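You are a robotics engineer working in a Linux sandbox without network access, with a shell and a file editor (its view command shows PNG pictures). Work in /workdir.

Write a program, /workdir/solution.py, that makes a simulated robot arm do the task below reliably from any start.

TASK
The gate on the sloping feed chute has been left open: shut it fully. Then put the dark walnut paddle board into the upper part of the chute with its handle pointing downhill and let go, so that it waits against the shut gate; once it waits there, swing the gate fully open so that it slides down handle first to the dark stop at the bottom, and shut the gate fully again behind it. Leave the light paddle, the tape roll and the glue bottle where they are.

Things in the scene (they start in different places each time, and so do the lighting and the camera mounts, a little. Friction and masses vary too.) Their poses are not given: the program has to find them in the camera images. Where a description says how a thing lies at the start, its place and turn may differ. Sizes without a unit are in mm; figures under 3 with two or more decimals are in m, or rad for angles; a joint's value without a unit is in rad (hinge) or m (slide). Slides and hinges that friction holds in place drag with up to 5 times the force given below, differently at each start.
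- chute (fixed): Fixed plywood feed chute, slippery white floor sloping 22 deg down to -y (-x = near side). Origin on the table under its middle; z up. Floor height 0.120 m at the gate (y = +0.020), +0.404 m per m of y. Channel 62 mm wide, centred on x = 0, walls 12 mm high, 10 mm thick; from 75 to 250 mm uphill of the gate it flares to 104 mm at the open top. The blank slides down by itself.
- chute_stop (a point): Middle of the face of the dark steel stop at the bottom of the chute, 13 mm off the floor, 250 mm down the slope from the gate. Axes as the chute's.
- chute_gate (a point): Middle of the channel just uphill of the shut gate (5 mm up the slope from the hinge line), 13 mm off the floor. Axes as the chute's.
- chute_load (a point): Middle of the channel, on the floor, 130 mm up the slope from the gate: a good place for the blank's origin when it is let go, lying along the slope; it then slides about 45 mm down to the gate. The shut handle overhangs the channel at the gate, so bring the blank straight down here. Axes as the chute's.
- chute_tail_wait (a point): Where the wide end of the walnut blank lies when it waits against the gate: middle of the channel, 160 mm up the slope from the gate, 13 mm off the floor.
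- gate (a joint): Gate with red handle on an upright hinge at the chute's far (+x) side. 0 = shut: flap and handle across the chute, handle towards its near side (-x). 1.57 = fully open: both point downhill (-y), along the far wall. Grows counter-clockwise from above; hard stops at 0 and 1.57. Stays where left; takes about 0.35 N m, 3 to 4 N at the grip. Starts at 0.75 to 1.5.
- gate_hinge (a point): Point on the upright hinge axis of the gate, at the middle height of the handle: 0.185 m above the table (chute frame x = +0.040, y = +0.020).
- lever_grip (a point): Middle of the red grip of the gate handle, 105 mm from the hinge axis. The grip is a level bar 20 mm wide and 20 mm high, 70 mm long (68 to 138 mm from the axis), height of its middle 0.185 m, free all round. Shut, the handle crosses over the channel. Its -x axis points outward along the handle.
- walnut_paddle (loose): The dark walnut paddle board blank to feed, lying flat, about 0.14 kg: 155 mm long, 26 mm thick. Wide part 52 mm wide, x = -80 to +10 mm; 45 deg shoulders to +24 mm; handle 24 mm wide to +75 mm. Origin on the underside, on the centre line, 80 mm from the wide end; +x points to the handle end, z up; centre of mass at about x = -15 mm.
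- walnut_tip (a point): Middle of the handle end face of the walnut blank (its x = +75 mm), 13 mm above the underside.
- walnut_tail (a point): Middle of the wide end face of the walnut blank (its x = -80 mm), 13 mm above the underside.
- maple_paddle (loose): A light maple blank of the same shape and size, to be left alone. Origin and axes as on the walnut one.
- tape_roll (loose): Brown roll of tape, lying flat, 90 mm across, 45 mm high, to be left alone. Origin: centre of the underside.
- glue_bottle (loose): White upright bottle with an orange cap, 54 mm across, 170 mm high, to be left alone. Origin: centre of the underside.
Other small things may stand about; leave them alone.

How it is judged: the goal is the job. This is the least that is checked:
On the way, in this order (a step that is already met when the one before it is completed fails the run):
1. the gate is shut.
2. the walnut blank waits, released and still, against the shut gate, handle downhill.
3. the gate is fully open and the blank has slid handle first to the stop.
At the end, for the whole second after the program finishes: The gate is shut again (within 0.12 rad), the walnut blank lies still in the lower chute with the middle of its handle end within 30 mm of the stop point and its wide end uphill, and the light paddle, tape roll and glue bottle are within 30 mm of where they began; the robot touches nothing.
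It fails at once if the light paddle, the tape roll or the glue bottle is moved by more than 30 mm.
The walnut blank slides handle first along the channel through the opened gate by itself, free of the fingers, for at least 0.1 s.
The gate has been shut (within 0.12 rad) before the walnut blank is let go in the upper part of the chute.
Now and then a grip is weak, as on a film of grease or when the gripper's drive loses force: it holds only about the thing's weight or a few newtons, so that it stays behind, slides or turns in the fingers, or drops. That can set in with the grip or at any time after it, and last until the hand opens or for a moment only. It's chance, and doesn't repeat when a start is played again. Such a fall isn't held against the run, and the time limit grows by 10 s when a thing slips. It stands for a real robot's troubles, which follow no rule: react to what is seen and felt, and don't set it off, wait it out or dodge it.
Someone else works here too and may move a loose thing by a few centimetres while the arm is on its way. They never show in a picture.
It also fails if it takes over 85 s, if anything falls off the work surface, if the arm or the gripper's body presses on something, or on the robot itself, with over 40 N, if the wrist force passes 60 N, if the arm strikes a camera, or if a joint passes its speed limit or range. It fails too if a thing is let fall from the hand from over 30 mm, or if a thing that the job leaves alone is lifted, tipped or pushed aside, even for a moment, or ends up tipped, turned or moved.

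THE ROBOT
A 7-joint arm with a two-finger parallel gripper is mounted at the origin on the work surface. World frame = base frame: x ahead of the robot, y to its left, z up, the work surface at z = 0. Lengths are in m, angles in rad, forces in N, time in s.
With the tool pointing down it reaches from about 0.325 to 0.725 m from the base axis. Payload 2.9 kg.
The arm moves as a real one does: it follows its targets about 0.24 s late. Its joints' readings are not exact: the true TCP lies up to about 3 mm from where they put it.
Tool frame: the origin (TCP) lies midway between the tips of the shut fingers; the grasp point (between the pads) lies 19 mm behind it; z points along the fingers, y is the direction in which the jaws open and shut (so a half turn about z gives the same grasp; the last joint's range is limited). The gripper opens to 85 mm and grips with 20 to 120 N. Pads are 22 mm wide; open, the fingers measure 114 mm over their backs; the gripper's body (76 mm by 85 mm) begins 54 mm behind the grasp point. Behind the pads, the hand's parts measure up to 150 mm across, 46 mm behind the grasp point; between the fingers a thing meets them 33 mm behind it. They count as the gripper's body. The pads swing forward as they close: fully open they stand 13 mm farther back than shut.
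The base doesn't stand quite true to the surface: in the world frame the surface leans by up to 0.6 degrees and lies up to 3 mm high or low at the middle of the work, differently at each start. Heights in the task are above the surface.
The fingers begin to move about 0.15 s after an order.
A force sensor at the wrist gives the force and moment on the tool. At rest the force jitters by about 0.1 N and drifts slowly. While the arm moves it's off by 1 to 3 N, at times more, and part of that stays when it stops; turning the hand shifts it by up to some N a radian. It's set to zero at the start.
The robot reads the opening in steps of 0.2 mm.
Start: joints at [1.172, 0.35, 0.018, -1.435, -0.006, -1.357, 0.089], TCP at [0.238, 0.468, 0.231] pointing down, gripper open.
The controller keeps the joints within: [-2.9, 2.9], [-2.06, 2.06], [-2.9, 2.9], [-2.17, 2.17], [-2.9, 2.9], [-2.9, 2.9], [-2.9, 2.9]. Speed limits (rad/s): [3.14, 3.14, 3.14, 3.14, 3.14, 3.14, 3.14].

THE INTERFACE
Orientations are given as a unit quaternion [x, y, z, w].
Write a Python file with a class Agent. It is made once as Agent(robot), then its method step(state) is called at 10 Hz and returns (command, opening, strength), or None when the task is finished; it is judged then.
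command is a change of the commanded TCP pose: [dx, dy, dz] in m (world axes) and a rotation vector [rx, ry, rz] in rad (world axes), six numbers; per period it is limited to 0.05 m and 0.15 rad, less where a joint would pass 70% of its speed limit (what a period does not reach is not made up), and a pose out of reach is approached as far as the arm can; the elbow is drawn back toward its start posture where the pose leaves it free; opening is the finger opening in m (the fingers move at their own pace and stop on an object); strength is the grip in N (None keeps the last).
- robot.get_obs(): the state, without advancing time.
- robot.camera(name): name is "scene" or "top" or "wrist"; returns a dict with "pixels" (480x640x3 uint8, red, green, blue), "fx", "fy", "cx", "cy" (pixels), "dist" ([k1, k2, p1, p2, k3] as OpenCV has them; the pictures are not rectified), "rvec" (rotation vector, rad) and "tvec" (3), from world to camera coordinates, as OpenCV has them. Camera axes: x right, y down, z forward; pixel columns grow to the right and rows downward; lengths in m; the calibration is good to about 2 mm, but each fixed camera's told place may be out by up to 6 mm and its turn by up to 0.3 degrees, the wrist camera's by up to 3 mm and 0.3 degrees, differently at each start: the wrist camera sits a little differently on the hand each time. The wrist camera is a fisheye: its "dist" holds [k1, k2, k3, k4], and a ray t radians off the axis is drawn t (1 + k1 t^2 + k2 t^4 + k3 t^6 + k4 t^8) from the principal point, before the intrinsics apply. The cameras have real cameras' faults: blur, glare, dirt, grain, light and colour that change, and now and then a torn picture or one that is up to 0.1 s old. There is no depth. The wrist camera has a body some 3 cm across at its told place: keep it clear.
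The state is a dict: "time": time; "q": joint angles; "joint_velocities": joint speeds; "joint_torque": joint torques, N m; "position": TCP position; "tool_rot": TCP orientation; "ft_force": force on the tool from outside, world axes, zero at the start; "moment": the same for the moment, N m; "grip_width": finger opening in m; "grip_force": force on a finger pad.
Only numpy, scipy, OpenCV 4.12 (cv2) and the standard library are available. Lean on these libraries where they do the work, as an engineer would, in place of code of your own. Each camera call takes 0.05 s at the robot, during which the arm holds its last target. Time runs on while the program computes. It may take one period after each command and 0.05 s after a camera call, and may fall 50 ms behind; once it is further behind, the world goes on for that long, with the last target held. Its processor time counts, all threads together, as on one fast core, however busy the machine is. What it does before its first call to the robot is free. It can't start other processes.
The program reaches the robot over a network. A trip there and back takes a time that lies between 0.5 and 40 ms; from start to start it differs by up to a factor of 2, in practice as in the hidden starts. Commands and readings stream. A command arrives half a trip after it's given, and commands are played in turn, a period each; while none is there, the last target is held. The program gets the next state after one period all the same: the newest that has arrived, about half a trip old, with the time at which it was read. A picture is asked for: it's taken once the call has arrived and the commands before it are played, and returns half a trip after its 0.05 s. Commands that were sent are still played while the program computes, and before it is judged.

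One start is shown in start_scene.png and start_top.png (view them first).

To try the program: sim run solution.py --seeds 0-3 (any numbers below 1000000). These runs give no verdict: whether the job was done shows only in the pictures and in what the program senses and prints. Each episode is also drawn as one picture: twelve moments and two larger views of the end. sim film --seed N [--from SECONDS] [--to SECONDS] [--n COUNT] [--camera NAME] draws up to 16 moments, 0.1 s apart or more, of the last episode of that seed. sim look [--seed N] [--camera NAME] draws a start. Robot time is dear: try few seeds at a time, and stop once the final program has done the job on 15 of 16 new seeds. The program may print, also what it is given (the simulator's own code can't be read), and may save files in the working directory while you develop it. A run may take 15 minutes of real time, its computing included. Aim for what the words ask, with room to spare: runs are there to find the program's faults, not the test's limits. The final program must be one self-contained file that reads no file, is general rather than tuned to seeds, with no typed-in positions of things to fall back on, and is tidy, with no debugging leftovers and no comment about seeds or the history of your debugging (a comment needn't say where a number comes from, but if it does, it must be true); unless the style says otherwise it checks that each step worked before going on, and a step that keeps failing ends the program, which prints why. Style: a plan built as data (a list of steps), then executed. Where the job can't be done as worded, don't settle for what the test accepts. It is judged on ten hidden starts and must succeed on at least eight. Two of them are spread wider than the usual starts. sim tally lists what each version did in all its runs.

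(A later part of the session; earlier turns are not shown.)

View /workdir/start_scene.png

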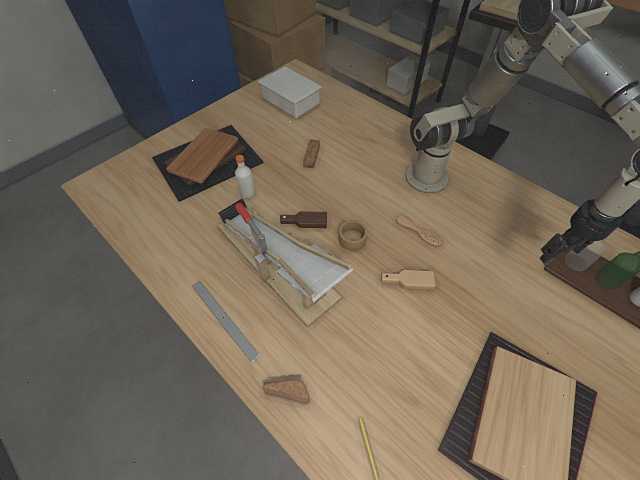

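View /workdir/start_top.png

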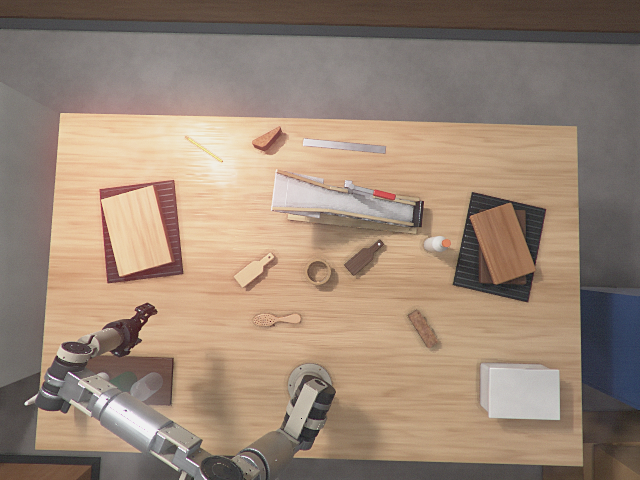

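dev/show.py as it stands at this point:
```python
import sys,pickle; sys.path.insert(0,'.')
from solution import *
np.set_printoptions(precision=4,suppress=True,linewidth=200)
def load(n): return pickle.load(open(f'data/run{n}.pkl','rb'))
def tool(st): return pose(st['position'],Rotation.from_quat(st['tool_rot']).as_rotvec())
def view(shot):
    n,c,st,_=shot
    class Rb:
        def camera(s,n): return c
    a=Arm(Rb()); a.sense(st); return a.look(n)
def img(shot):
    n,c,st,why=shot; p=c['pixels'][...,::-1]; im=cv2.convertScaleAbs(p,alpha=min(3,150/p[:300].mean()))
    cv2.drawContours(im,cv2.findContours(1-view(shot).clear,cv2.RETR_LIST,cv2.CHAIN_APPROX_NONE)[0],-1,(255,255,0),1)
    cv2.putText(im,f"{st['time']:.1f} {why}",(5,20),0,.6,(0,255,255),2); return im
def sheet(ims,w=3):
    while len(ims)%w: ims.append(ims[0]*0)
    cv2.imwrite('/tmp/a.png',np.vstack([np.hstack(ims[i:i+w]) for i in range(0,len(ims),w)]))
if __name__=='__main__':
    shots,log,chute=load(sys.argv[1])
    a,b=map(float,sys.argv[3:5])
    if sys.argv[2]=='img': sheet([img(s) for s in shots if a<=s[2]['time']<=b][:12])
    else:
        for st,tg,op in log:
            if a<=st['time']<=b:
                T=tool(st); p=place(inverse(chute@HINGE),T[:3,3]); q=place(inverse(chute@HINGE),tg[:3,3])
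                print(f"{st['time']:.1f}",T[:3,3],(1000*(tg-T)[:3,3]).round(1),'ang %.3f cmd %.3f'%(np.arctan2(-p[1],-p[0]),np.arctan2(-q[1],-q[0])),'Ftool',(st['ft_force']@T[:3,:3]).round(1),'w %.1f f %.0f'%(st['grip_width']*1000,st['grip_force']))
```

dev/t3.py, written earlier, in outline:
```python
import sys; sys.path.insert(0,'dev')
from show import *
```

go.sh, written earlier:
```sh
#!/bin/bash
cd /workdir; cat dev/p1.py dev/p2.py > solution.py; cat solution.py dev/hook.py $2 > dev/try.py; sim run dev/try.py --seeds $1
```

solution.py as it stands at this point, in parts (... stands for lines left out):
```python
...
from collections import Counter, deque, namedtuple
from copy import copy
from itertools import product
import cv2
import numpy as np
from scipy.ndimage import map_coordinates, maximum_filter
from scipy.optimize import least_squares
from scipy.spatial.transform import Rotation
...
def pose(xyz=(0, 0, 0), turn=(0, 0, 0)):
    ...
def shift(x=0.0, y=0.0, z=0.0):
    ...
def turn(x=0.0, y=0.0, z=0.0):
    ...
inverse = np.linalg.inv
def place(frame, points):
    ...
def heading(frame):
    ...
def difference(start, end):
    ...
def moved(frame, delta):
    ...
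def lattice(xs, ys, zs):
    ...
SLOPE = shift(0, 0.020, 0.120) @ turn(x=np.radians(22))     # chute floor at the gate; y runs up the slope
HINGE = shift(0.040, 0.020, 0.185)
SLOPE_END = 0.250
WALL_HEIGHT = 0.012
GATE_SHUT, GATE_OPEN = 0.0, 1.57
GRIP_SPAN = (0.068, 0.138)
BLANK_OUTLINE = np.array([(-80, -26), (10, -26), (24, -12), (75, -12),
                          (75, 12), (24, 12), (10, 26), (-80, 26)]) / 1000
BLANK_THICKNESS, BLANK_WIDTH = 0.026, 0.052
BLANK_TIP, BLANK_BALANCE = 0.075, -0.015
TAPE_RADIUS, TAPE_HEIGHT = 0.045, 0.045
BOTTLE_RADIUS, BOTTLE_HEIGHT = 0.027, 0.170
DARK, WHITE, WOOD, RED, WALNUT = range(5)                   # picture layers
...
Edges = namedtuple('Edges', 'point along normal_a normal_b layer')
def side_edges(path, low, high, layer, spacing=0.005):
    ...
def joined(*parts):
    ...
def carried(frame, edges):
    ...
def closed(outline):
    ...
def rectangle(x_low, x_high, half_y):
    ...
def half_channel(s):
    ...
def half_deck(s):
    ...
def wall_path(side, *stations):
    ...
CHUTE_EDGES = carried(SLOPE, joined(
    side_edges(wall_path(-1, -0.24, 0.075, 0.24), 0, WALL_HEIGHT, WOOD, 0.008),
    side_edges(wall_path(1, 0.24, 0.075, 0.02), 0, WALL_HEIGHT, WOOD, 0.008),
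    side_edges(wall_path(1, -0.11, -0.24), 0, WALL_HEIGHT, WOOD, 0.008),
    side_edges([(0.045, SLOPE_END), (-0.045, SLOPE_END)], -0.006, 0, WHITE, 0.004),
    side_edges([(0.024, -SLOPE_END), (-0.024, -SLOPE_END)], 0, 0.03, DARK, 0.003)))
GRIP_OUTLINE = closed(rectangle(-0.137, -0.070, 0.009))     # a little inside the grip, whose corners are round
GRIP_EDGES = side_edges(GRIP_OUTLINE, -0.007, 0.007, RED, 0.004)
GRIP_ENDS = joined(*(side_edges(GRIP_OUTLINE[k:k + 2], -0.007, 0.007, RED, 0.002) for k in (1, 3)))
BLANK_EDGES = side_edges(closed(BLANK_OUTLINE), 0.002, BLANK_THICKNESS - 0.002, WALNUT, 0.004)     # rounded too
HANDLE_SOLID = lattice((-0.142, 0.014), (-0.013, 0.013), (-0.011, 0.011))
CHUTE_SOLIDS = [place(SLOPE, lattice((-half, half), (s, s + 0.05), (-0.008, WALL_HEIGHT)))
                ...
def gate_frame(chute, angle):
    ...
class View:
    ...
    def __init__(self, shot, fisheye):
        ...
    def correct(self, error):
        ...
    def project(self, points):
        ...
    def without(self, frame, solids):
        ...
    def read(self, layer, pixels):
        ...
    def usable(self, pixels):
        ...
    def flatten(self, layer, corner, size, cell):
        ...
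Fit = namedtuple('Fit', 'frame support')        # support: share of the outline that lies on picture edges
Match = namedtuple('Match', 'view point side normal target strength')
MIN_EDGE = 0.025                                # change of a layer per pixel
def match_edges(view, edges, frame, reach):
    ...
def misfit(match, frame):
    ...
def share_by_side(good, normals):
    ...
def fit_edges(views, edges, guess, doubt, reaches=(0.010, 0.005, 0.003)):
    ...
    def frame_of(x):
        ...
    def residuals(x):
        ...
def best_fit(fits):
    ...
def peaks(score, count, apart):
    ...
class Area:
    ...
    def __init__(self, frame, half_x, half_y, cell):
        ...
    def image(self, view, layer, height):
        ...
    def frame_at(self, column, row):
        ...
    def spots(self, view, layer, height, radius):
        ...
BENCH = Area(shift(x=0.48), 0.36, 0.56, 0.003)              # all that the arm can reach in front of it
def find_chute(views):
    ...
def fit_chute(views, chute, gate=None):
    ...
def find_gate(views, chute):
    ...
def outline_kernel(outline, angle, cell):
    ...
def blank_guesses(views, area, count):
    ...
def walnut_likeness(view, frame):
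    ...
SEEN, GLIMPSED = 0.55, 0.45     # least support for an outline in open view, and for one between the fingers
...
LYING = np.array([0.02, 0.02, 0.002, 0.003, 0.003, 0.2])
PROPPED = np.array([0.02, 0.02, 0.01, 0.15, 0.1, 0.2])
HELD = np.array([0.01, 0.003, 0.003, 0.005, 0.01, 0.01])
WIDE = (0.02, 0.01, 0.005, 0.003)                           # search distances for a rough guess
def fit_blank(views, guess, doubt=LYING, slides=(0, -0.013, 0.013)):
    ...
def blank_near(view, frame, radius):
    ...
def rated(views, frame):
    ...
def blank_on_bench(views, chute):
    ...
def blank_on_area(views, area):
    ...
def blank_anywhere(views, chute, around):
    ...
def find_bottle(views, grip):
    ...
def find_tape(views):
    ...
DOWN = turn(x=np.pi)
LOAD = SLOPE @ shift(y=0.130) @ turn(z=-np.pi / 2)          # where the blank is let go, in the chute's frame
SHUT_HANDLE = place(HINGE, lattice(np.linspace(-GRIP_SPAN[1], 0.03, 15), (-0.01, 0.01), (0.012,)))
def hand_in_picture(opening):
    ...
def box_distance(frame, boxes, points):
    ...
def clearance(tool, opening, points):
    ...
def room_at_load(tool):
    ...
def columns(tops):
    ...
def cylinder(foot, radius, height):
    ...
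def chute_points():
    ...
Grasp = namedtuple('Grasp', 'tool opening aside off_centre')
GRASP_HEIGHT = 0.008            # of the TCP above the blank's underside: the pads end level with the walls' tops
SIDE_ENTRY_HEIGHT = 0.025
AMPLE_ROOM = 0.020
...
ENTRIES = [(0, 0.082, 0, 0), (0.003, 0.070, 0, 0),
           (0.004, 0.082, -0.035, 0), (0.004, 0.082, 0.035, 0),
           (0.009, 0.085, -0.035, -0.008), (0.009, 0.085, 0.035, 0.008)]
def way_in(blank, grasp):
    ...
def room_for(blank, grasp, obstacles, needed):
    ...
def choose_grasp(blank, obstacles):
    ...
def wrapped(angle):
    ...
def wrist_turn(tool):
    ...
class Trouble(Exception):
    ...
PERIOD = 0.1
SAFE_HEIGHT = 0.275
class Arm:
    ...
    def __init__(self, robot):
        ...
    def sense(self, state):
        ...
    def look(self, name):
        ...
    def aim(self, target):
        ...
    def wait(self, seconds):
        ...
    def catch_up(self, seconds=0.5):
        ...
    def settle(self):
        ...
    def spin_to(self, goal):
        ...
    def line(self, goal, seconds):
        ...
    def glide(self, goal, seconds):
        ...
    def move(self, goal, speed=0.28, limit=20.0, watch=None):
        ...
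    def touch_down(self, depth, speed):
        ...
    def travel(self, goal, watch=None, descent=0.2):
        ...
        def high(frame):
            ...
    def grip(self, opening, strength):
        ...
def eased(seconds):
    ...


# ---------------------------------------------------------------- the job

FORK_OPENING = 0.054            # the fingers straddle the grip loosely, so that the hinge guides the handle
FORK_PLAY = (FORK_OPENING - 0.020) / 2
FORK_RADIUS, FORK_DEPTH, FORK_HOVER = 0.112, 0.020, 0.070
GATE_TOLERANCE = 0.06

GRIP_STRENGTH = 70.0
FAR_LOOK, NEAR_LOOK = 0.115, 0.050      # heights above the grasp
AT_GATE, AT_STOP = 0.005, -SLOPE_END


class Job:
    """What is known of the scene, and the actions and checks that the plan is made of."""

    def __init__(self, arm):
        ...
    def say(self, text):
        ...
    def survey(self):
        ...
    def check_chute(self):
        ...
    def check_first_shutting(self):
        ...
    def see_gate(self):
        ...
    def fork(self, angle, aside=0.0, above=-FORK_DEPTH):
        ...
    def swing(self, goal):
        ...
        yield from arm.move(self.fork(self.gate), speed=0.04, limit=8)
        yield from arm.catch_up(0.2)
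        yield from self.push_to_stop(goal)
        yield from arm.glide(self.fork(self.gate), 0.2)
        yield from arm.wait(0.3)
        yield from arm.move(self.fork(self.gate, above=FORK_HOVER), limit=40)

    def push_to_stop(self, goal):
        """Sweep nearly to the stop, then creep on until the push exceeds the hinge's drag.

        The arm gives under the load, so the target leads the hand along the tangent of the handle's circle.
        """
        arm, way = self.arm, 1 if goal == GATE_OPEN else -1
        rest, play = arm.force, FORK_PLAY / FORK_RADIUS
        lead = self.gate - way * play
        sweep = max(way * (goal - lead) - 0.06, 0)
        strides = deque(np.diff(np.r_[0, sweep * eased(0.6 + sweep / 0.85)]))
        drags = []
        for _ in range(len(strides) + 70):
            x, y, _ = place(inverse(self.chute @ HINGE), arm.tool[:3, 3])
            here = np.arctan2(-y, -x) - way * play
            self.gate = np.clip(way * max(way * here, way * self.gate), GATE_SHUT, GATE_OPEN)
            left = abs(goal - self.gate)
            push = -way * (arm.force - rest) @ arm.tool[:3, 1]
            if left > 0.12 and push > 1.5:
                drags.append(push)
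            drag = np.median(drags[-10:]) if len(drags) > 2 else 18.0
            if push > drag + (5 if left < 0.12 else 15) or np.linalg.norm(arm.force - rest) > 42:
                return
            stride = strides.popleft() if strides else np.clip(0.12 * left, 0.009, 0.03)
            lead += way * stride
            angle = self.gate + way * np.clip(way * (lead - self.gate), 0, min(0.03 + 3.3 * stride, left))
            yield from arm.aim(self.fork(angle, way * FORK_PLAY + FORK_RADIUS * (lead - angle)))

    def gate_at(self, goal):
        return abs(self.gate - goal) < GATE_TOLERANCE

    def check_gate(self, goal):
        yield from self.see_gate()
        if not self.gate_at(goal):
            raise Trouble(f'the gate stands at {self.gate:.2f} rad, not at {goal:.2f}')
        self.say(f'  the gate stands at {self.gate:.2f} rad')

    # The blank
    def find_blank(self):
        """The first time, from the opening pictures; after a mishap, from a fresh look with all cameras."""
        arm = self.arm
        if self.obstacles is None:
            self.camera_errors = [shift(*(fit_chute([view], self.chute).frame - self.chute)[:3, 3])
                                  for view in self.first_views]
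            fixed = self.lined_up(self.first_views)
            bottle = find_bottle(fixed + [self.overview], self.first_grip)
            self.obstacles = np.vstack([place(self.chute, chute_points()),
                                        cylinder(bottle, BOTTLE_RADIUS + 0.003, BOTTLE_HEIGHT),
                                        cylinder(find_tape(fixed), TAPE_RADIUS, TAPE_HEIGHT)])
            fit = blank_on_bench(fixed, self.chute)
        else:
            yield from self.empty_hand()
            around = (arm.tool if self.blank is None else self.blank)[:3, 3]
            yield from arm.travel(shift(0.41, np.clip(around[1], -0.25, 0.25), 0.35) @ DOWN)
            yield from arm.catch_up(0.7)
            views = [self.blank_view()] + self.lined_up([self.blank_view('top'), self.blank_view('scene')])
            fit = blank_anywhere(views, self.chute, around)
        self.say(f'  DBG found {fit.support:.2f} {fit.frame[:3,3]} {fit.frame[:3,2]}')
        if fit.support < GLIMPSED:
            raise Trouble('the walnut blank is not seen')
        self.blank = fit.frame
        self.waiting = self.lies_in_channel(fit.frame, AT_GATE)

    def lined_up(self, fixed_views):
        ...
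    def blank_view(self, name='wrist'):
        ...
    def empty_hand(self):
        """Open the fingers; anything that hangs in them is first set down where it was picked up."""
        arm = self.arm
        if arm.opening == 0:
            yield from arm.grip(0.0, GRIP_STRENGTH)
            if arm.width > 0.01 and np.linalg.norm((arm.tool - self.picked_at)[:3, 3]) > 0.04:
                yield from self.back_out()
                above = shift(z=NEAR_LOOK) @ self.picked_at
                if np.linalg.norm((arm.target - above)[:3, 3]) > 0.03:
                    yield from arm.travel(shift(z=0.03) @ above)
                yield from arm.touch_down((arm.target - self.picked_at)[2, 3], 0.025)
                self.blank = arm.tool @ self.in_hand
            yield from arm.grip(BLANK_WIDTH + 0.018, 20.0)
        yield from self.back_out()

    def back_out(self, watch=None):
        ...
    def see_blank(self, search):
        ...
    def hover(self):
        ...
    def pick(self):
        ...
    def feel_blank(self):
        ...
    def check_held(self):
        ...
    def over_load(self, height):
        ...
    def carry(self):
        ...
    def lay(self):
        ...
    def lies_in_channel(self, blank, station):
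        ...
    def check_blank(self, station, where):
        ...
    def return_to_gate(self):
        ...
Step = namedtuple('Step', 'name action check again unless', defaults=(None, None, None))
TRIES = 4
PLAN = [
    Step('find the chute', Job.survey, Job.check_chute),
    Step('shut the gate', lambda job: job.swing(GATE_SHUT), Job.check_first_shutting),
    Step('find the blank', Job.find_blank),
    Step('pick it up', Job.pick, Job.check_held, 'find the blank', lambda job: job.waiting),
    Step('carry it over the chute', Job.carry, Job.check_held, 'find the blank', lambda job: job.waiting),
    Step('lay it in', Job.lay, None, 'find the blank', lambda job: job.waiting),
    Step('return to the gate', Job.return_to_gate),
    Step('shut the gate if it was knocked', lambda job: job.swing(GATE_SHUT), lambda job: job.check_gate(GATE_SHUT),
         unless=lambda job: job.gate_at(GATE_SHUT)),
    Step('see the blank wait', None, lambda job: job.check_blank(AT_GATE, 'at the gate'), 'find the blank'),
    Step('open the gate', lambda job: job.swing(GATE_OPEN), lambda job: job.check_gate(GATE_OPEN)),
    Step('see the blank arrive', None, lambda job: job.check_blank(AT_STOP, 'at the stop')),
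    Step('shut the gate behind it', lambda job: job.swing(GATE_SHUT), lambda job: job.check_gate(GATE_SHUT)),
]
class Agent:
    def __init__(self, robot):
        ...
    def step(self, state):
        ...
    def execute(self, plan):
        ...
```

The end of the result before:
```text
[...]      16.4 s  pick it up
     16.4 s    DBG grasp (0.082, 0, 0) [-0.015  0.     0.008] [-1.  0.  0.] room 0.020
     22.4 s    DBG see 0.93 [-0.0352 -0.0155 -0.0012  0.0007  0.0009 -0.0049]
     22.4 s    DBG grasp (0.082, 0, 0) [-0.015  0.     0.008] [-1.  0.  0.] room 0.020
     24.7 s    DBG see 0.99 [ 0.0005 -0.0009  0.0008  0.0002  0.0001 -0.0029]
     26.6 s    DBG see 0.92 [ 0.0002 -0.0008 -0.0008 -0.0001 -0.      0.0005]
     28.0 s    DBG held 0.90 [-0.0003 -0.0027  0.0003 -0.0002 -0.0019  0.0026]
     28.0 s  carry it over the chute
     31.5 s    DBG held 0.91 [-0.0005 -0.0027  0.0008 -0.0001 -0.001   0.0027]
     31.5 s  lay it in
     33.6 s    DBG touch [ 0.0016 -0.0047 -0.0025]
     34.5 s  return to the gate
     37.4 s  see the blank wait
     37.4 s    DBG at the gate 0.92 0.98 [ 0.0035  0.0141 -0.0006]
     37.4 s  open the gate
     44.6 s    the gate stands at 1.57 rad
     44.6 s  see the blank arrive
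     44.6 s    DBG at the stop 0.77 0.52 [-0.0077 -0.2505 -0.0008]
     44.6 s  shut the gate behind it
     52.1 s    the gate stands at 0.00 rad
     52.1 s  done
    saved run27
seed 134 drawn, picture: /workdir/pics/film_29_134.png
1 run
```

```bash
cd /workdir; python3 dev/show.py 27 log 40.8 43.2 | cut -c1-110; sim film --seed 134 --from 40.9 --to 42.4 --n 16 --camera wrist; cat > dev/t13.py <<'E'
import sys,time; sys.path.insert(0,'dev')
from t3 import *
for n in range(9,28):
    shots,log,chute=load(n); V=[view(s) for s in shots[:3]]
    for v in V[:2]: v.correct(shift(*(fit_chute([v], chute).frame - chute)[:3, 3]))
    out=[]
    for vs in (V[:2],V):
        vs=[v.without(chute,CHUTE_SOLIDS) for v in vs]
        r=sorted([rated(vs, fit_blank(vs, g).frame) for g in blank_guesses(vs, BENCH, 6)],key=lambda f:-f.support)
        o=[x for x in r if np.linalg.norm((x.frame-r[0].frame)[:2,3])>.06][0]
        out.append('%.2f/%.2f %s'%(r[0].support,o.support,r[0].frame[:2,3].round(3)))
    print(n,*out,find_bottle(V,place(gate_frame(chute,find_gate(V[:2],chute)[0]),(-.11,0,0)))[:2],find_tape(V[:2])[:2])
E
OMP_NUM_THREADS=1 python3 dev/t13.py; ls pics | grep part
```

View /workdir/pics/part_2_134.png

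```text
40.8 [ 0.5847 -0.0006  0.1598] [ 36.8 -14.2   2.2] ang 0.937 cmd 1.285 Ftool [-3.5 -7.7 -5.5] w 53.9 f 3
40.9 [ 0.594  -0.0058  0.1597] [ 36.4 -10.4   2.3] ang 1.030 cmd 1.363 Ftool [-2.4 -6.9 -4.9] w 53.9 f 3
41.0 [ 0.6034 -0.0098  0.1596] [35.1 -7.   2.3] ang 1.120 cmd 1.435 Ftool [-2.8 -7.  -3.8] w 53.9 f 3
41.1 [ 0.6128 -0.013   0.1595] [33.  -4.   2.4] ang 1.207 cmd 1.499 Ftool [-1.4 -6.8 -4.1] w 53.9 f 3
41.2 [ 0.6216 -0.0151  0.1595] [30.4 -1.7  2.4] ang 1.286 cmd 1.553 Ftool [-1.9 -7.4 -4.8] w 53.9 f 3
41.3 [ 0.6299 -0.0164  0.1594] [27.2  0.   2.5] ang 1.359 cmd 1.597 Ftool [-1.6 -7.6 -4.2] w 53.9 f 4
41.4 [ 0.6373 -0.017   0.1594] [23.6  1.1  2.5] ang 1.424 cmd 1.630 Ftool [-0.9 -7.8 -4.2] w 53.9 f 4
41.5 [ 0.6438 -0.0172  0.1593] [19.4  1.5  2.6] ang 1.481 cmd 1.651 Ftool [-0.5 -7.2 -3.9] w 53.9 f 4
41.6 [ 0.6492 -0.0171  0.1592] [14.8  1.4  2.7] ang 1.528 cmd 1.658 Ftool [ 0.3 -7.5 -4.2] w 53.9 f 4
41.7 [ 0.6534 -0.0169  0.1591] [12.7  2.9  2.8] ang 1.565 cmd 1.679 Ftool [-0.2 -7.4 -4.1] w 53.9 f 4
41.8 [ 0.6564 -0.0167  0.1591] [11.5  3.1  2.8] ang 1.591 cmd 1.695 Ftool [ 0.4 -7.  -3. ] w 53.9 f 4
41.9 [ 0.6587 -0.016   0.1591] [10.7  2.7  2.8] ang 1.611 cmd 1.708 Ftool [ 1.2 -7.  -3.4] w 53.9 f 4
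42.0 [ 0.6608 -0.0153  0.1591] [9.7 2.3 2.8] ang 1.631 cmd 1.719 Ftool [ 0.9 -6.7 -2.7] w 53.9 f 3
42.1 [ 0.6626 -0.015   0.1591] [8.9 2.3 2.8] ang 1.647 cmd 1.728 Ftool [ 1.5 -6.7 -3.1] w 53.9 f 4
42.2 [ 0.6643 -0.0146  0.1591] [8.3 2.3 2.8] ang 1.662 cmd 1.737 Ftool [ 1.9 -6.2 -3.1] w 53.9 f 3
42.3 [ 0.6657 -0.0142  0.1591] [7.8 2.  2.8] ang 1.675 cmd 1.746 Ftool [ 1.7 -6.2 -2.4] w 53.9 f 3
42.4 [ 0.667  -0.0139  0.1591] [7.5 1.7 2.8] ang 1.687 cmd 1.754 Ftool [ 1.  -6.1 -2.8] w 53.9 f 3
42.5 [ 0.6682 -0.0136  0.1591] [7.3 1.6 2.8] ang 1.697 cmd 1.763 Ftool [ 0.9 -6.5 -2.6] w 53.9 f 3
42.6 [ 0.6692 -0.0134  0.1591] [7.3 1.5 2.8] ang 1.706 cmd 1.772 Ftool [ 1.3 -6.5 -2.3] w 53.9 f 3
42.7 [ 0.6702 -0.0134  0.159 ] [7.3 1.6 2.9] ang 1.715 cmd 1.780 Ftool [ 1.9 -6.6 -2.4] w 53.9 f 4
42.8 [ 0.6704 -0.0134  0.159 ] [8.1 1.7 3. ] ang 1.716 cmd 1.789 Ftool [ 3.  -9.8 -3.4] w 53.9 f 5
42.9 [ 0.6704 -0.0134  0.1589] [-4.5  0.4  3.1] ang 1.716 cmd 1.678 Ftool [  3.3 -13.2  -4.6] w 53.9 f 7
43.0 [ 0.6703 -0.0134  0.1588] [-17.2  -0.8   3.1] ang 1.716 cmd 1.565 Ftool [  3.5 -15.   -6.3] w 53.9 f 8
43.1 [ 0.6703 -0.0136  0.1584] [-17.1  -0.6   3.5] ang 1.715 cmd 1.565 Ftool [ 2.2 -6.1 -5.5] w 53.9 f 3
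picture: /workdir/pics/part_2_134.png
9 0.93/0.36 [ 0.453 -0.144] 0.98/0.38 [ 0.452 -0.143] [ 0.534 -0.392] [0.36  0.022]
10 0.88/0.34 [ 0.439 -0.297] 0.88/0.33 [ 0.438 -0.297] [ 0.504 -0.404] [ 0.366 -0.053]
11 0.78/0.39 [ 0.519 -0.2  ] 0.97/0.39 [ 0.518 -0.199] [ 0.585 -0.35 ] [0.42  0.001]
12 0.86/0.39 [ 0.508 -0.227] 0.88/0.39 [ 0.508 -0.227] [ 0.543 -0.35 ] [0.411 0.031]
13 0.81/0.37 [0.488 0.308] 0.81/0.36 [0.488 0.308] [ 0.525 -0.389] [0.393 0.049]
14 0.90/0.36 [ 0.451 -0.351] 0.93/0.36 [ 0.451 -0.352] [ 0.549 -0.38 ] [ 0.456 -0.005]
15 0.63/0.44 [0.479 0.229] 0.82/0.44 [0.478 0.228] [ 0.555 -0.41 ] [ 0.366 -0.005]
16 0.93/0.38 [ 0.414 -0.211] 0.92/0.38 [ 0.417 -0.214] [ 0.555 -0.344] [0.42  0.001]
17 0.71/0.36 [0.485 0.248] 0.84/0.40 [0.485 0.248] [ 0.498 -0.41 ] [ 0.417 -0.002]
18 0.97/0.42 [ 0.418 -0.22 ] 0.97/0.42 [ 0.418 -0.221] [ 0.549 -0.383] [ 0.426 -0.005]
19 0.93/0.37 [ 0.422 -0.213] 0.94/0.37 [ 0.421 -0.214] [ 0.558 -0.344] [0.426 0.001]
20 0.83/0.32 [0.412 0.267] 1.00/0.33 [0.411 0.267] [ 0.48  -0.395] [0.369 0.025]
21 0.98/0.42 [ 0.404 -0.221] 0.98/0.42 [ 0.404 -0.221] [ 0.45  -0.386] [ 0.387 -0.002]
22 0.78/0.32 [ 0.502 -0.2  ] 0.88/0.32 [ 0.501 -0.2  ] [ 0.57 -0.26] [0.414 0.055]
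23 0.79/0.34 [ 0.402 -0.306] 0.89/0.35 [ 0.402 -0.304] [ 0.492 -0.377] [0.369 0.004]
24 0.95/0.39 [ 0.481 -0.099] 0.97/0.40 [ 0.48  -0.098] [ 0.519 -0.434] [0.318 0.034]
25 0.83/0.39 [0.375 0.287] 0.87/0.39 [0.375 0.284] [ 0.504 -0.395] [0.39  0.037]
26 0.83/0.27 [0.456 0.267] 0.87/0.38 [0.457 0.267] [ 0.498 -0.407] [0.408 0.031]
27 0.37/0.31 [0.414 0.268] 0.69/0.41 [0.416 0.269] [ 0.459 -0.371] [0.399 0.028]
part_0_124.png
part_1_124.png
part_2_134.png
```

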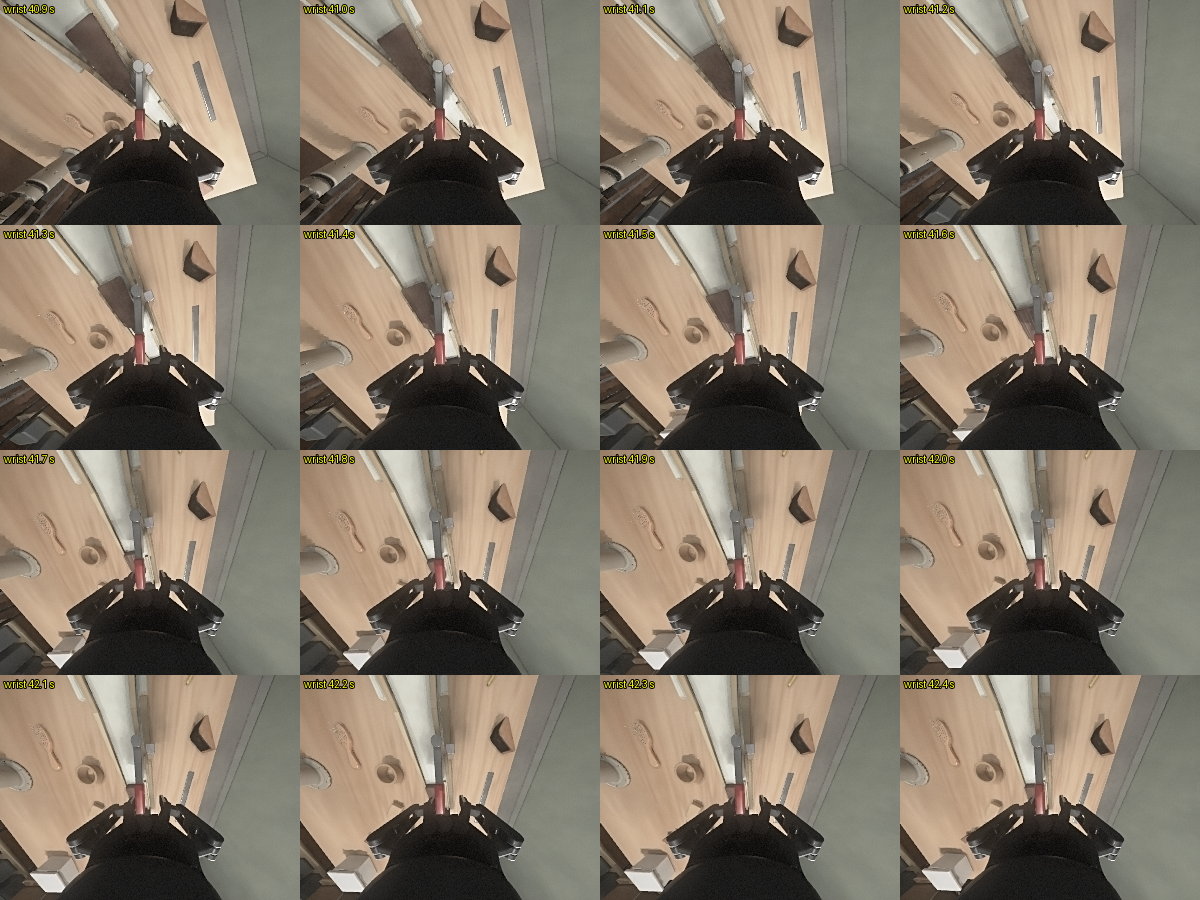

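```bash
cd /workdir; python3 - <<'E'
def rep(a,b):
    global s
    assert s.count(a)==1,a
    s=s.replace(a,b)
s=open('dev/p2.py').read()
a=s.index("    def push_to_stop"); b=s.index("    def gate_at")
s=s[:a]+'''    def push_to_stop(self, goal):
        """Sweep briskly to just short of the stop, then creep on until the push exceeds the hinge's drag.

        The arm lags and gives under the load, so its target leads it along the tangent of the handle's circle.
        """
        arm, way = self.arm, 1 if goal == GATE_OPEN else -1
        rest, play = arm.force, FORK_PLAY / FORK_RADIUS
        angle, lead = self.gate, self.gate - way * play
        stride, crept, drags = 0.0, 0, []
        while crept < 70:
            x, y, _ = place(inverse(self.chute @ HINGE), arm.tool[:3, 3])
            here = np.arctan2(-y, -x) - way * play
            self.gate = np.clip(way * max(way * here, way * self.gate), GATE_SHUT, GATE_OPEN)
            left = abs(goal - self.gate)
            push = -way * (arm.force - rest) @ arm.tool[:3, 1]
            if left > 0.12 and push > 1.5:
                drags.append(push)
            drag = np.median(drags[-10:]) if len(drags) > 2 else None
            if push > (drag or MOST_DRAG) + (5 if left < 0.12 else 15) or np.linalg.norm(arm.force - rest) > 42:
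                return
            to_sweep = way * (goal - lead) - 0.02 + ARM_GIVE * (drag or 0)
            if to_sweep > 0.005 and not crept:
                stride = min(stride + 0.025, 0.12, to_sweep)
            else:
                crept += 1
                stride = 0.0 if crept < 4 else np.clip(0.12 * left, 0.009, 0.03)
            lead += way * stride
            ahead = self.gate + way * min(way * (lead - self.gate), 0.03 + 3.3 * stride, left)
            angle += way * np.clip(way * (ahead - angle), 0, 0.13)
            yield from arm.aim(self.fork(angle, way * FORK_PLAY + FORK_RADIUS * (lead - angle)))

'''+s[b:]
rep("GATE_TOLERANCE = 0.06\n","GATE_TOLERANCE = 0.06\nMOST_DRAG = 18.0                # of the hinge, at the fork\nARM_GIVE = 0.004                # rad of the gate per N\n")
rep('''            bottle = find_bottle(fixed + [self.overview], self.first_grip)''','''            views = fixed + [self.overview]
            bottle = find_bottle(views, self.first_grip)''')
rep("fit = blank_on_bench(fixed, self.chute)","fit = blank_on_bench(views, self.chute)")
rep('''            if arm.width > 0.01 and np.linalg.norm((arm.tool - self.picked_at)[:3, 3]) > 0.04:''',
'''            away = (arm.tool - self.picked_at)[:3, 3]
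            if arm.width > 0.01 and (away[2] > 0.01 or np.linalg.norm(away) > 0.05):''')
open('dev/p2.py','w').write(s)
E
dev/go.sh 134 | grep -v DBG; dev/go.sh 120 | grep -v DBG
```

```text
seed 134: ran (46.74 s, 2.52 s of it while the program computed)
  peaks (forces smoothed over 0.04 s; joint_speed as a share of its limit): {'wrist_N': 16.53, 'joint_speed': 0.44}; upsets: ['walnut_paddle was moved 31 mm at 17.3 s']
  printed:
      0.0 s  find the chute
      4.3 s  shut the gate
     12.7 s    the gate stands at 0.00 rad
     12.7 s  find the blank
     12.7 s  pick it up
     23.6 s  carry it over the chute
     27.1 s  lay it in
     29.9 s  return to the gate
     32.8 s  see the blank wait
     32.8 s  open the gate
     38.9 s    the gate stands at 1.57 rad
     38.9 s  see the blank arrive
     38.9 s  shut the gate behind it
     45.4 s    the gate stands at 0.00 rad
     45.4 s  done
    saved run28
seed 134 drawn, picture: /workdir/pics/film_30_134.png
1 run
seed 120: ran (47.23 s, 2.08 s of it while the program computed)
  peaks (forces smoothed over 0.04 s; joint_speed as a share of its limit): {'wrist_N': 19.06, 'joint_speed': 0.47}
  printed:
      0.0 s  find the chute
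      5.0 s  shut the gate
     13.7 s    the gate stands at -0.00 rad
     13.7 s  find the blank
     13.7 s  pick it up
     23.4 s  carry it over the chute
     27.0 s  lay it in
     29.9 s  return to the gate
     32.8 s  see the blank wait
     32.8 s  open the gate
     38.7 s    the gate stands at 1.56 rad
     38.7 s  see the blank arrive
     38.7 s  shut the gate behind it
     45.9 s    the gate stands at 0.00 rad
     45.9 s  done
    saved run29
seed 120 drawn, picture: /workdir/pics/film_31_120.png
1 run
```

```bash
cd /workdir; python3 dev/show.py 28 log 34.9 37.6 | cut -c1-110; python3 dev/show.py 29 log 41 44.6 | cut -c1-110; sim film --seed 134 --from 35.7 --to 36.8 --n 12 --camera wrist
```

View /workdir/pics/part_3_134.png

```text
34.9 [0.532  0.0778 0.1619] [  9.9 -31.9   0.4] ang 0.076 cmd 0.373 Ftool [-1.  -0.4 -0.4] w 53.9 f 0
35.0 [0.5333 0.0706 0.1617] [ 15.4 -36.4   0.5] ang 0.141 cmd 0.493 Ftool [-1.4 -0.7  0.2] w 53.9 f 0
35.1 [0.5353 0.0645 0.1611] [ 21.6 -41.2   0.9] ang 0.198 cmd 0.613 Ftool [ 0.3 -9.  -6.5] w 53.9 f 3
35.2 [0.5387 0.0554 0.1602] [ 27.4 -42.    1.7] ang 0.285 cmd 0.732 Ftool [-1.4 -6.7 -6.3] w 53.9 f 3
35.3 [0.5438 0.0441 0.1597] [ 32.8 -39.4   2.1] ang 0.395 cmd 0.852 Ftool [-2.7 -6.9 -5.8] w 53.9 f 3
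35.4 [0.5506 0.0328 0.1593] [ 37.5 -35.5   2.5] ang 0.512 cmd 0.972 Ftool [-2.3 -6.9 -5.3] w 53.9 f 3
35.5 [0.5587 0.022  0.1591] [ 41.7 -30.5   2.6] ang 0.632 cmd 1.092 Ftool [-4.7 -7.1 -5.1] w 53.9 f 4
35.6 [0.5683 0.0122 0.1588] [ 45.1 -25.    2.9] ang 0.753 cmd 1.212 Ftool [-4.7 -7.8 -4. ] w 53.9 f 3
35.7 [0.579  0.0035 0.1587] [ 47.8 -18.9   3. ] ang 0.876 cmd 1.332 Ftool [-3.3 -7.6 -4.2] w 53.9 f 4
35.8 [ 0.5908 -0.0037  0.1586] [ 49.6 -12.8   3.1] ang 0.998 cmd 1.452 Ftool [-3.7 -6.5 -4.1] w 53.9 f 3
35.9 [ 0.6034 -0.0093  0.1585] [50.7 -6.6  3.2] ang 1.118 cmd 1.572 Ftool [-4.2 -7.3 -3.2] w 53.9 f 4
36.0 [ 0.6168 -0.0134  0.1583] [50.8 -0.3  3.3] ang 1.241 cmd 1.692 Ftool [-2.8 -4.8 -1.3] w 53.9 f 3
36.1 [ 0.6301 -0.0159  0.1582] [41.3  2.4  3.4] ang 1.361 cmd 1.725 Ftool [-2.  -7.6 -2.7] w 53.9 f 4
36.2 [ 0.6435 -0.0165  0.1581] [27.9  3.   3.5] ang 1.479 cmd 1.725 Ftool [-1.2 -6.9 -3.4] w 53.9 f 4
36.3 [ 0.6544 -0.0158  0.158 ] [17.1  2.3  3.6] ang 1.574 cmd 1.725 Ftool [ 1.9 -6.3 -3.8] w 53.9 f 4
36.4 [ 0.6607 -0.0151  0.1579] [10.7  1.5  3.7] ang 1.631 cmd 1.725 Ftool [ 0.6 -7.1 -3.9] w 53.9 f 4
36.5 [ 0.6641 -0.0146  0.1579] [8.3 2.2 3.8] ang 1.660 cmd 1.736 Ftool [ 1.2 -6.9 -3.2] w 53.9 f 4
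36.6 [ 0.6658 -0.0142  0.1579] [7.5 2.  3.8] ang 1.676 cmd 1.745 Ftool [ 1.3 -6.6 -3. ] w 53.9 f 4
36.7 [ 0.6669 -0.0137  0.1579] [7.5 1.6 3.8] ang 1.686 cmd 1.753 Ftool [ 1.6 -6.5 -2.8] w 53.9 f 4
36.8 [ 0.668  -0.0133  0.1579] [7.4 1.3 3.7] ang 1.696 cmd 1.762 Ftool [ 1.2 -6.6 -2.7] w 53.9 f 3
36.9 [ 0.6689 -0.0132  0.1579] [7.5 1.2 3.8] ang 1.705 cmd 1.771 Ftool [ 1.8 -6.8 -2.3] w 53.9 f 4
37.0 [ 0.6699 -0.013   0.1579] [7.4 1.2 3.8] ang 1.714 cmd 1.779 Ftool [ 2.2 -6.8 -2.1] w 53.9 f 4
37.1 [ 0.6703 -0.013   0.1578] [8.1 1.3 3.8] ang 1.717 cmd 1.788 Ftool [ 3.4 -9.7 -3.1] w 53.9 f 5
37.2 [ 0.6703 -0.013   0.1577] [-4.5  0.   3.9] ang 1.716 cmd 1.678 Ftool [  4.  -13.   -4.4] w 53.9 f 7
37.3 [ 0.6702 -0.013   0.1576] [-17.1  -1.2   4. ] ang 1.716 cmd 1.565 Ftool [  4.2 -14.7  -6. ] w 53.9 f 8
37.4 [ 0.6702 -0.0132  0.1573] [-17.   -1.    4.4] ang 1.715 cmd 1.565 Ftool [ 2.8 -5.6 -5.5] w 53.9 f 3
37.5 [ 0.6675 -0.0152  0.1552] [-14.4   1.    6.4] ang 1.688 cmd 1.565 Ftool [ 1.1 -0.  -0.5] w 53.9 f 0
41.0 [ 0.5814 -0.2465  0.1636] [-36.2  28.4   0.8] ang 1.365 cmd 0.956 Ftool [-1.5  9.1  6.8] w 53.9 f 4
41.1 [ 0.5711 -0.2413  0.1636] [-34.1  34.1   0.7] ang 1.263 cmd 0.836 Ftool [-2.5  9.   5.8] w 53.9 f 4
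41.2 [ 0.5607 -0.2344  0.1635] [-30.6  38.9   0.6] ang 1.154 cmd 0.716 Ftool [-0.8  9.9  6.9] w 53.9 f 4
41.3 [ 0.5509 -0.2261  0.1635] [-26.2  43.1   0.5] ang 1.042 cmd 0.596 Ftool [-0.8  8.9  7.5] w 53.9 f 4
41.4 [ 0.5421 -0.2166  0.1635] [-21.3  46.7   0.4] ang 0.929 cmd 0.476 Ftool [-0.9  9.7  8.3] w 53.9 f 4
41.5 [ 0.5344 -0.2061  0.1634] [-15.8  49.6   0.3] ang 0.815 cmd 0.357 Ftool [-0.5  8.2  9.3] w 53.9 f 4
41.6 [ 0.528  -0.1948  0.1634] [-10.1  51.9   0.2] ang 0.702 cmd 0.237 Ftool [0.9 8.6 9. ] w 53.9 f 4
41.7 [ 0.5231 -0.1831  0.1635] [-4.4 53.8 -0.1] ang 0.592 cmd 0.117 Ftool [1.1 8.7 8.7] w 53.9 f 4
41.8 [ 0.5198 -0.1713  0.1638] [ 1.3 55.5 -0.5] ang 0.486 cmd -0.002 Ftool [1.2 7.9 7.2] w 53.9 f 4
41.9 [ 0.5179 -0.1595  0.1639] [ 7.1 56.8 -0.8] ang 0.382 cmd -0.121 Ftool [1.8 8.8 7.6] w 53.9 f 4
42.0 [ 0.5171 -0.1471  0.1638] [ 8.6 49.  -0.8] ang 0.273 cmd -0.161 Ftool [-0.4  9.3  6.9] w 53.9 f 4
42.1 [ 0.5176 -0.1349  0.1637] [ 8.2 36.8 -0.6] ang 0.167 cmd -0.161 Ftool [-2.1  9.1  6.3] w 53.9 f 4
42.2 [ 0.5185 -0.1235  0.1636] [ 7.2 25.5 -0.5] ang 0.068 cmd -0.161 Ftool [-1.9  9.1  6. ] w 53.9 f 4
42.3 [ 0.5199 -0.1169  0.1635] [ 5.8 18.9 -0.5] ang 0.010 cmd -0.161 Ftool [0.2 8.4 6.2] w 53.9 f 4
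42.4 [ 0.5206 -0.1144  0.1635] [ 7.  18.  -0.5] ang -0.012 cmd -0.180 Ftool [0.5 8.8 6.4] w 53.9 f 4
42.5 [ 0.5209 -0.1134  0.1635] [ 7.2 18.6 -0.5] ang -0.021 cmd -0.195 Ftool [0.  9.7 6.4] w 53.9 f 4
42.6 [ 0.5214 -0.1121  0.1635] [ 7.2 18.8 -0.5] ang -0.034 cmd -0.209 Ftool [0.3 8.8 3.9] w 53.9 f 4
42.7 [ 0.5221 -0.1105  0.1635] [ 7.1 18.5 -0.5] ang -0.049 cmd -0.221 Ftool [0.5 8.6 1.3] w 53.9 f 4
42.8 [ 0.5226 -0.1091  0.1634] [ 7.  18.2 -0.5] ang -0.062 cmd -0.231 Ftool [ 0.4  8.6 -0.8] w 53.9 f 4
42.9 [ 0.5231 -0.1078  0.1634] [ 7.  17.9 -0.4] ang -0.074 cmd -0.241 Ftool [ 0.4  8.7 -1.8] w 53.9 f 4
43.0 [ 0.5235 -0.1065  0.1634] [ 7.2 17.5 -0.4] ang -0.085 cmd -0.250 Ftool [ 0.9  8.6 -1.6] w 53.9 f 4
43.1 [ 0.5239 -0.1052  0.1633] [ 7.2 17.1 -0.4] ang -0.098 cmd -0.259 Ftool [ 1.2  9.1 -1.7] w 53.9 f 4
43.2 [ 0.5242 -0.104   0.1633] [ 7.1 16.9 -0.4] ang -0.109 cmd -0.267 Ftool [ 1.3  9.1 -2. ] w 53.9 f 4
43.3 [ 0.5246 -0.1028  0.1633] [ 7.  16.7 -0.4] ang -0.119 cmd -0.275 Ftool [ 1.3  9.4 -2.8] w 53.9 f 5
43.4 [ 0.525  -0.1016  0.1633] [ 6.9 16.5 -0.4] ang -0.130 cmd -0.284 Ftool [ 1.3  9.9 -1.8] w 53.9 f 6
43.5 [ 0.5251 -0.1016  0.1632] [ 7.1 17.5 -0.4] ang -0.130 cmd -0.292 Ftool [ 0.6 12.9 -0.5] w 53.9 f 6
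43.6 [ 0.5252 -0.1017  0.1632] [ 2.4  0.  -0.2] ang -0.130 cmd -0.139 Ftool [-0.5 14.6  1. ] w 53.9 f 7
43.7 [ 0.5253 -0.1017  0.1633] [ -2.3 -17.4   0. ] ang -0.130 cmd 0.021 Ftool [-1.8 15.1  1.7] w 53.9 f 8
43.8 [ 0.5255 -0.1019  0.1634] [ -2.5 -17.2  -0.1] ang -0.130 cmd 0.021 Ftool [-4.4  4.6  0.7] w 53.9 f 2
43.9 [ 0.5265 -0.1019  0.1636] [ -3.5 -17.2  -0.2] ang -0.133 cmd 0.021 Ftool [ 0.5  0.9 -1.3] w 53.9 f 1
44.0 [ 0.5251 -0.1079  0.164 ] [ -2.1 -11.1  -0.7] ang -0.079 cmd 0.021 Ftool [-0.2 -0.1 -0.2] w 53.9 f 0
44.1 [ 0.5236 -0.1146  0.1642] [-0.6 -4.4  4.1] ang -0.018 cmd 0.021 Ftool [ 0.6  0.9 -0.3] w 53.9 f 0
44.2 [ 0.5232 -0.1163  0.1643] [-0.2 -2.6 16.9] ang -0.003 cmd 0.021 Ftool [0.1 0.1 0.6] w 53.9 f 0
44.3 [ 0.5233 -0.1177  0.1654] [-0.2 -1.  33.4] ang 0.009 cmd 0.021 Ftool [0.7 0.1 0.3] w 53.9 f 0
44.4 [ 0.5212 -0.1181  0.1687] [ 1.9 -0.3 49.1] ang 0.018 cmd 0.021 Ftool [-0.4 -0.8  1.3] w 53.9 f 0
44.5 [ 0.521  -0.1184  0.1796] [ 2.2  0.2 55.9] ang 0.022 cmd 0.021 Ftool [0.6 0.4 0.5] w 53.9 f 0
picture: /workdir/pics/part_3_134.png
```

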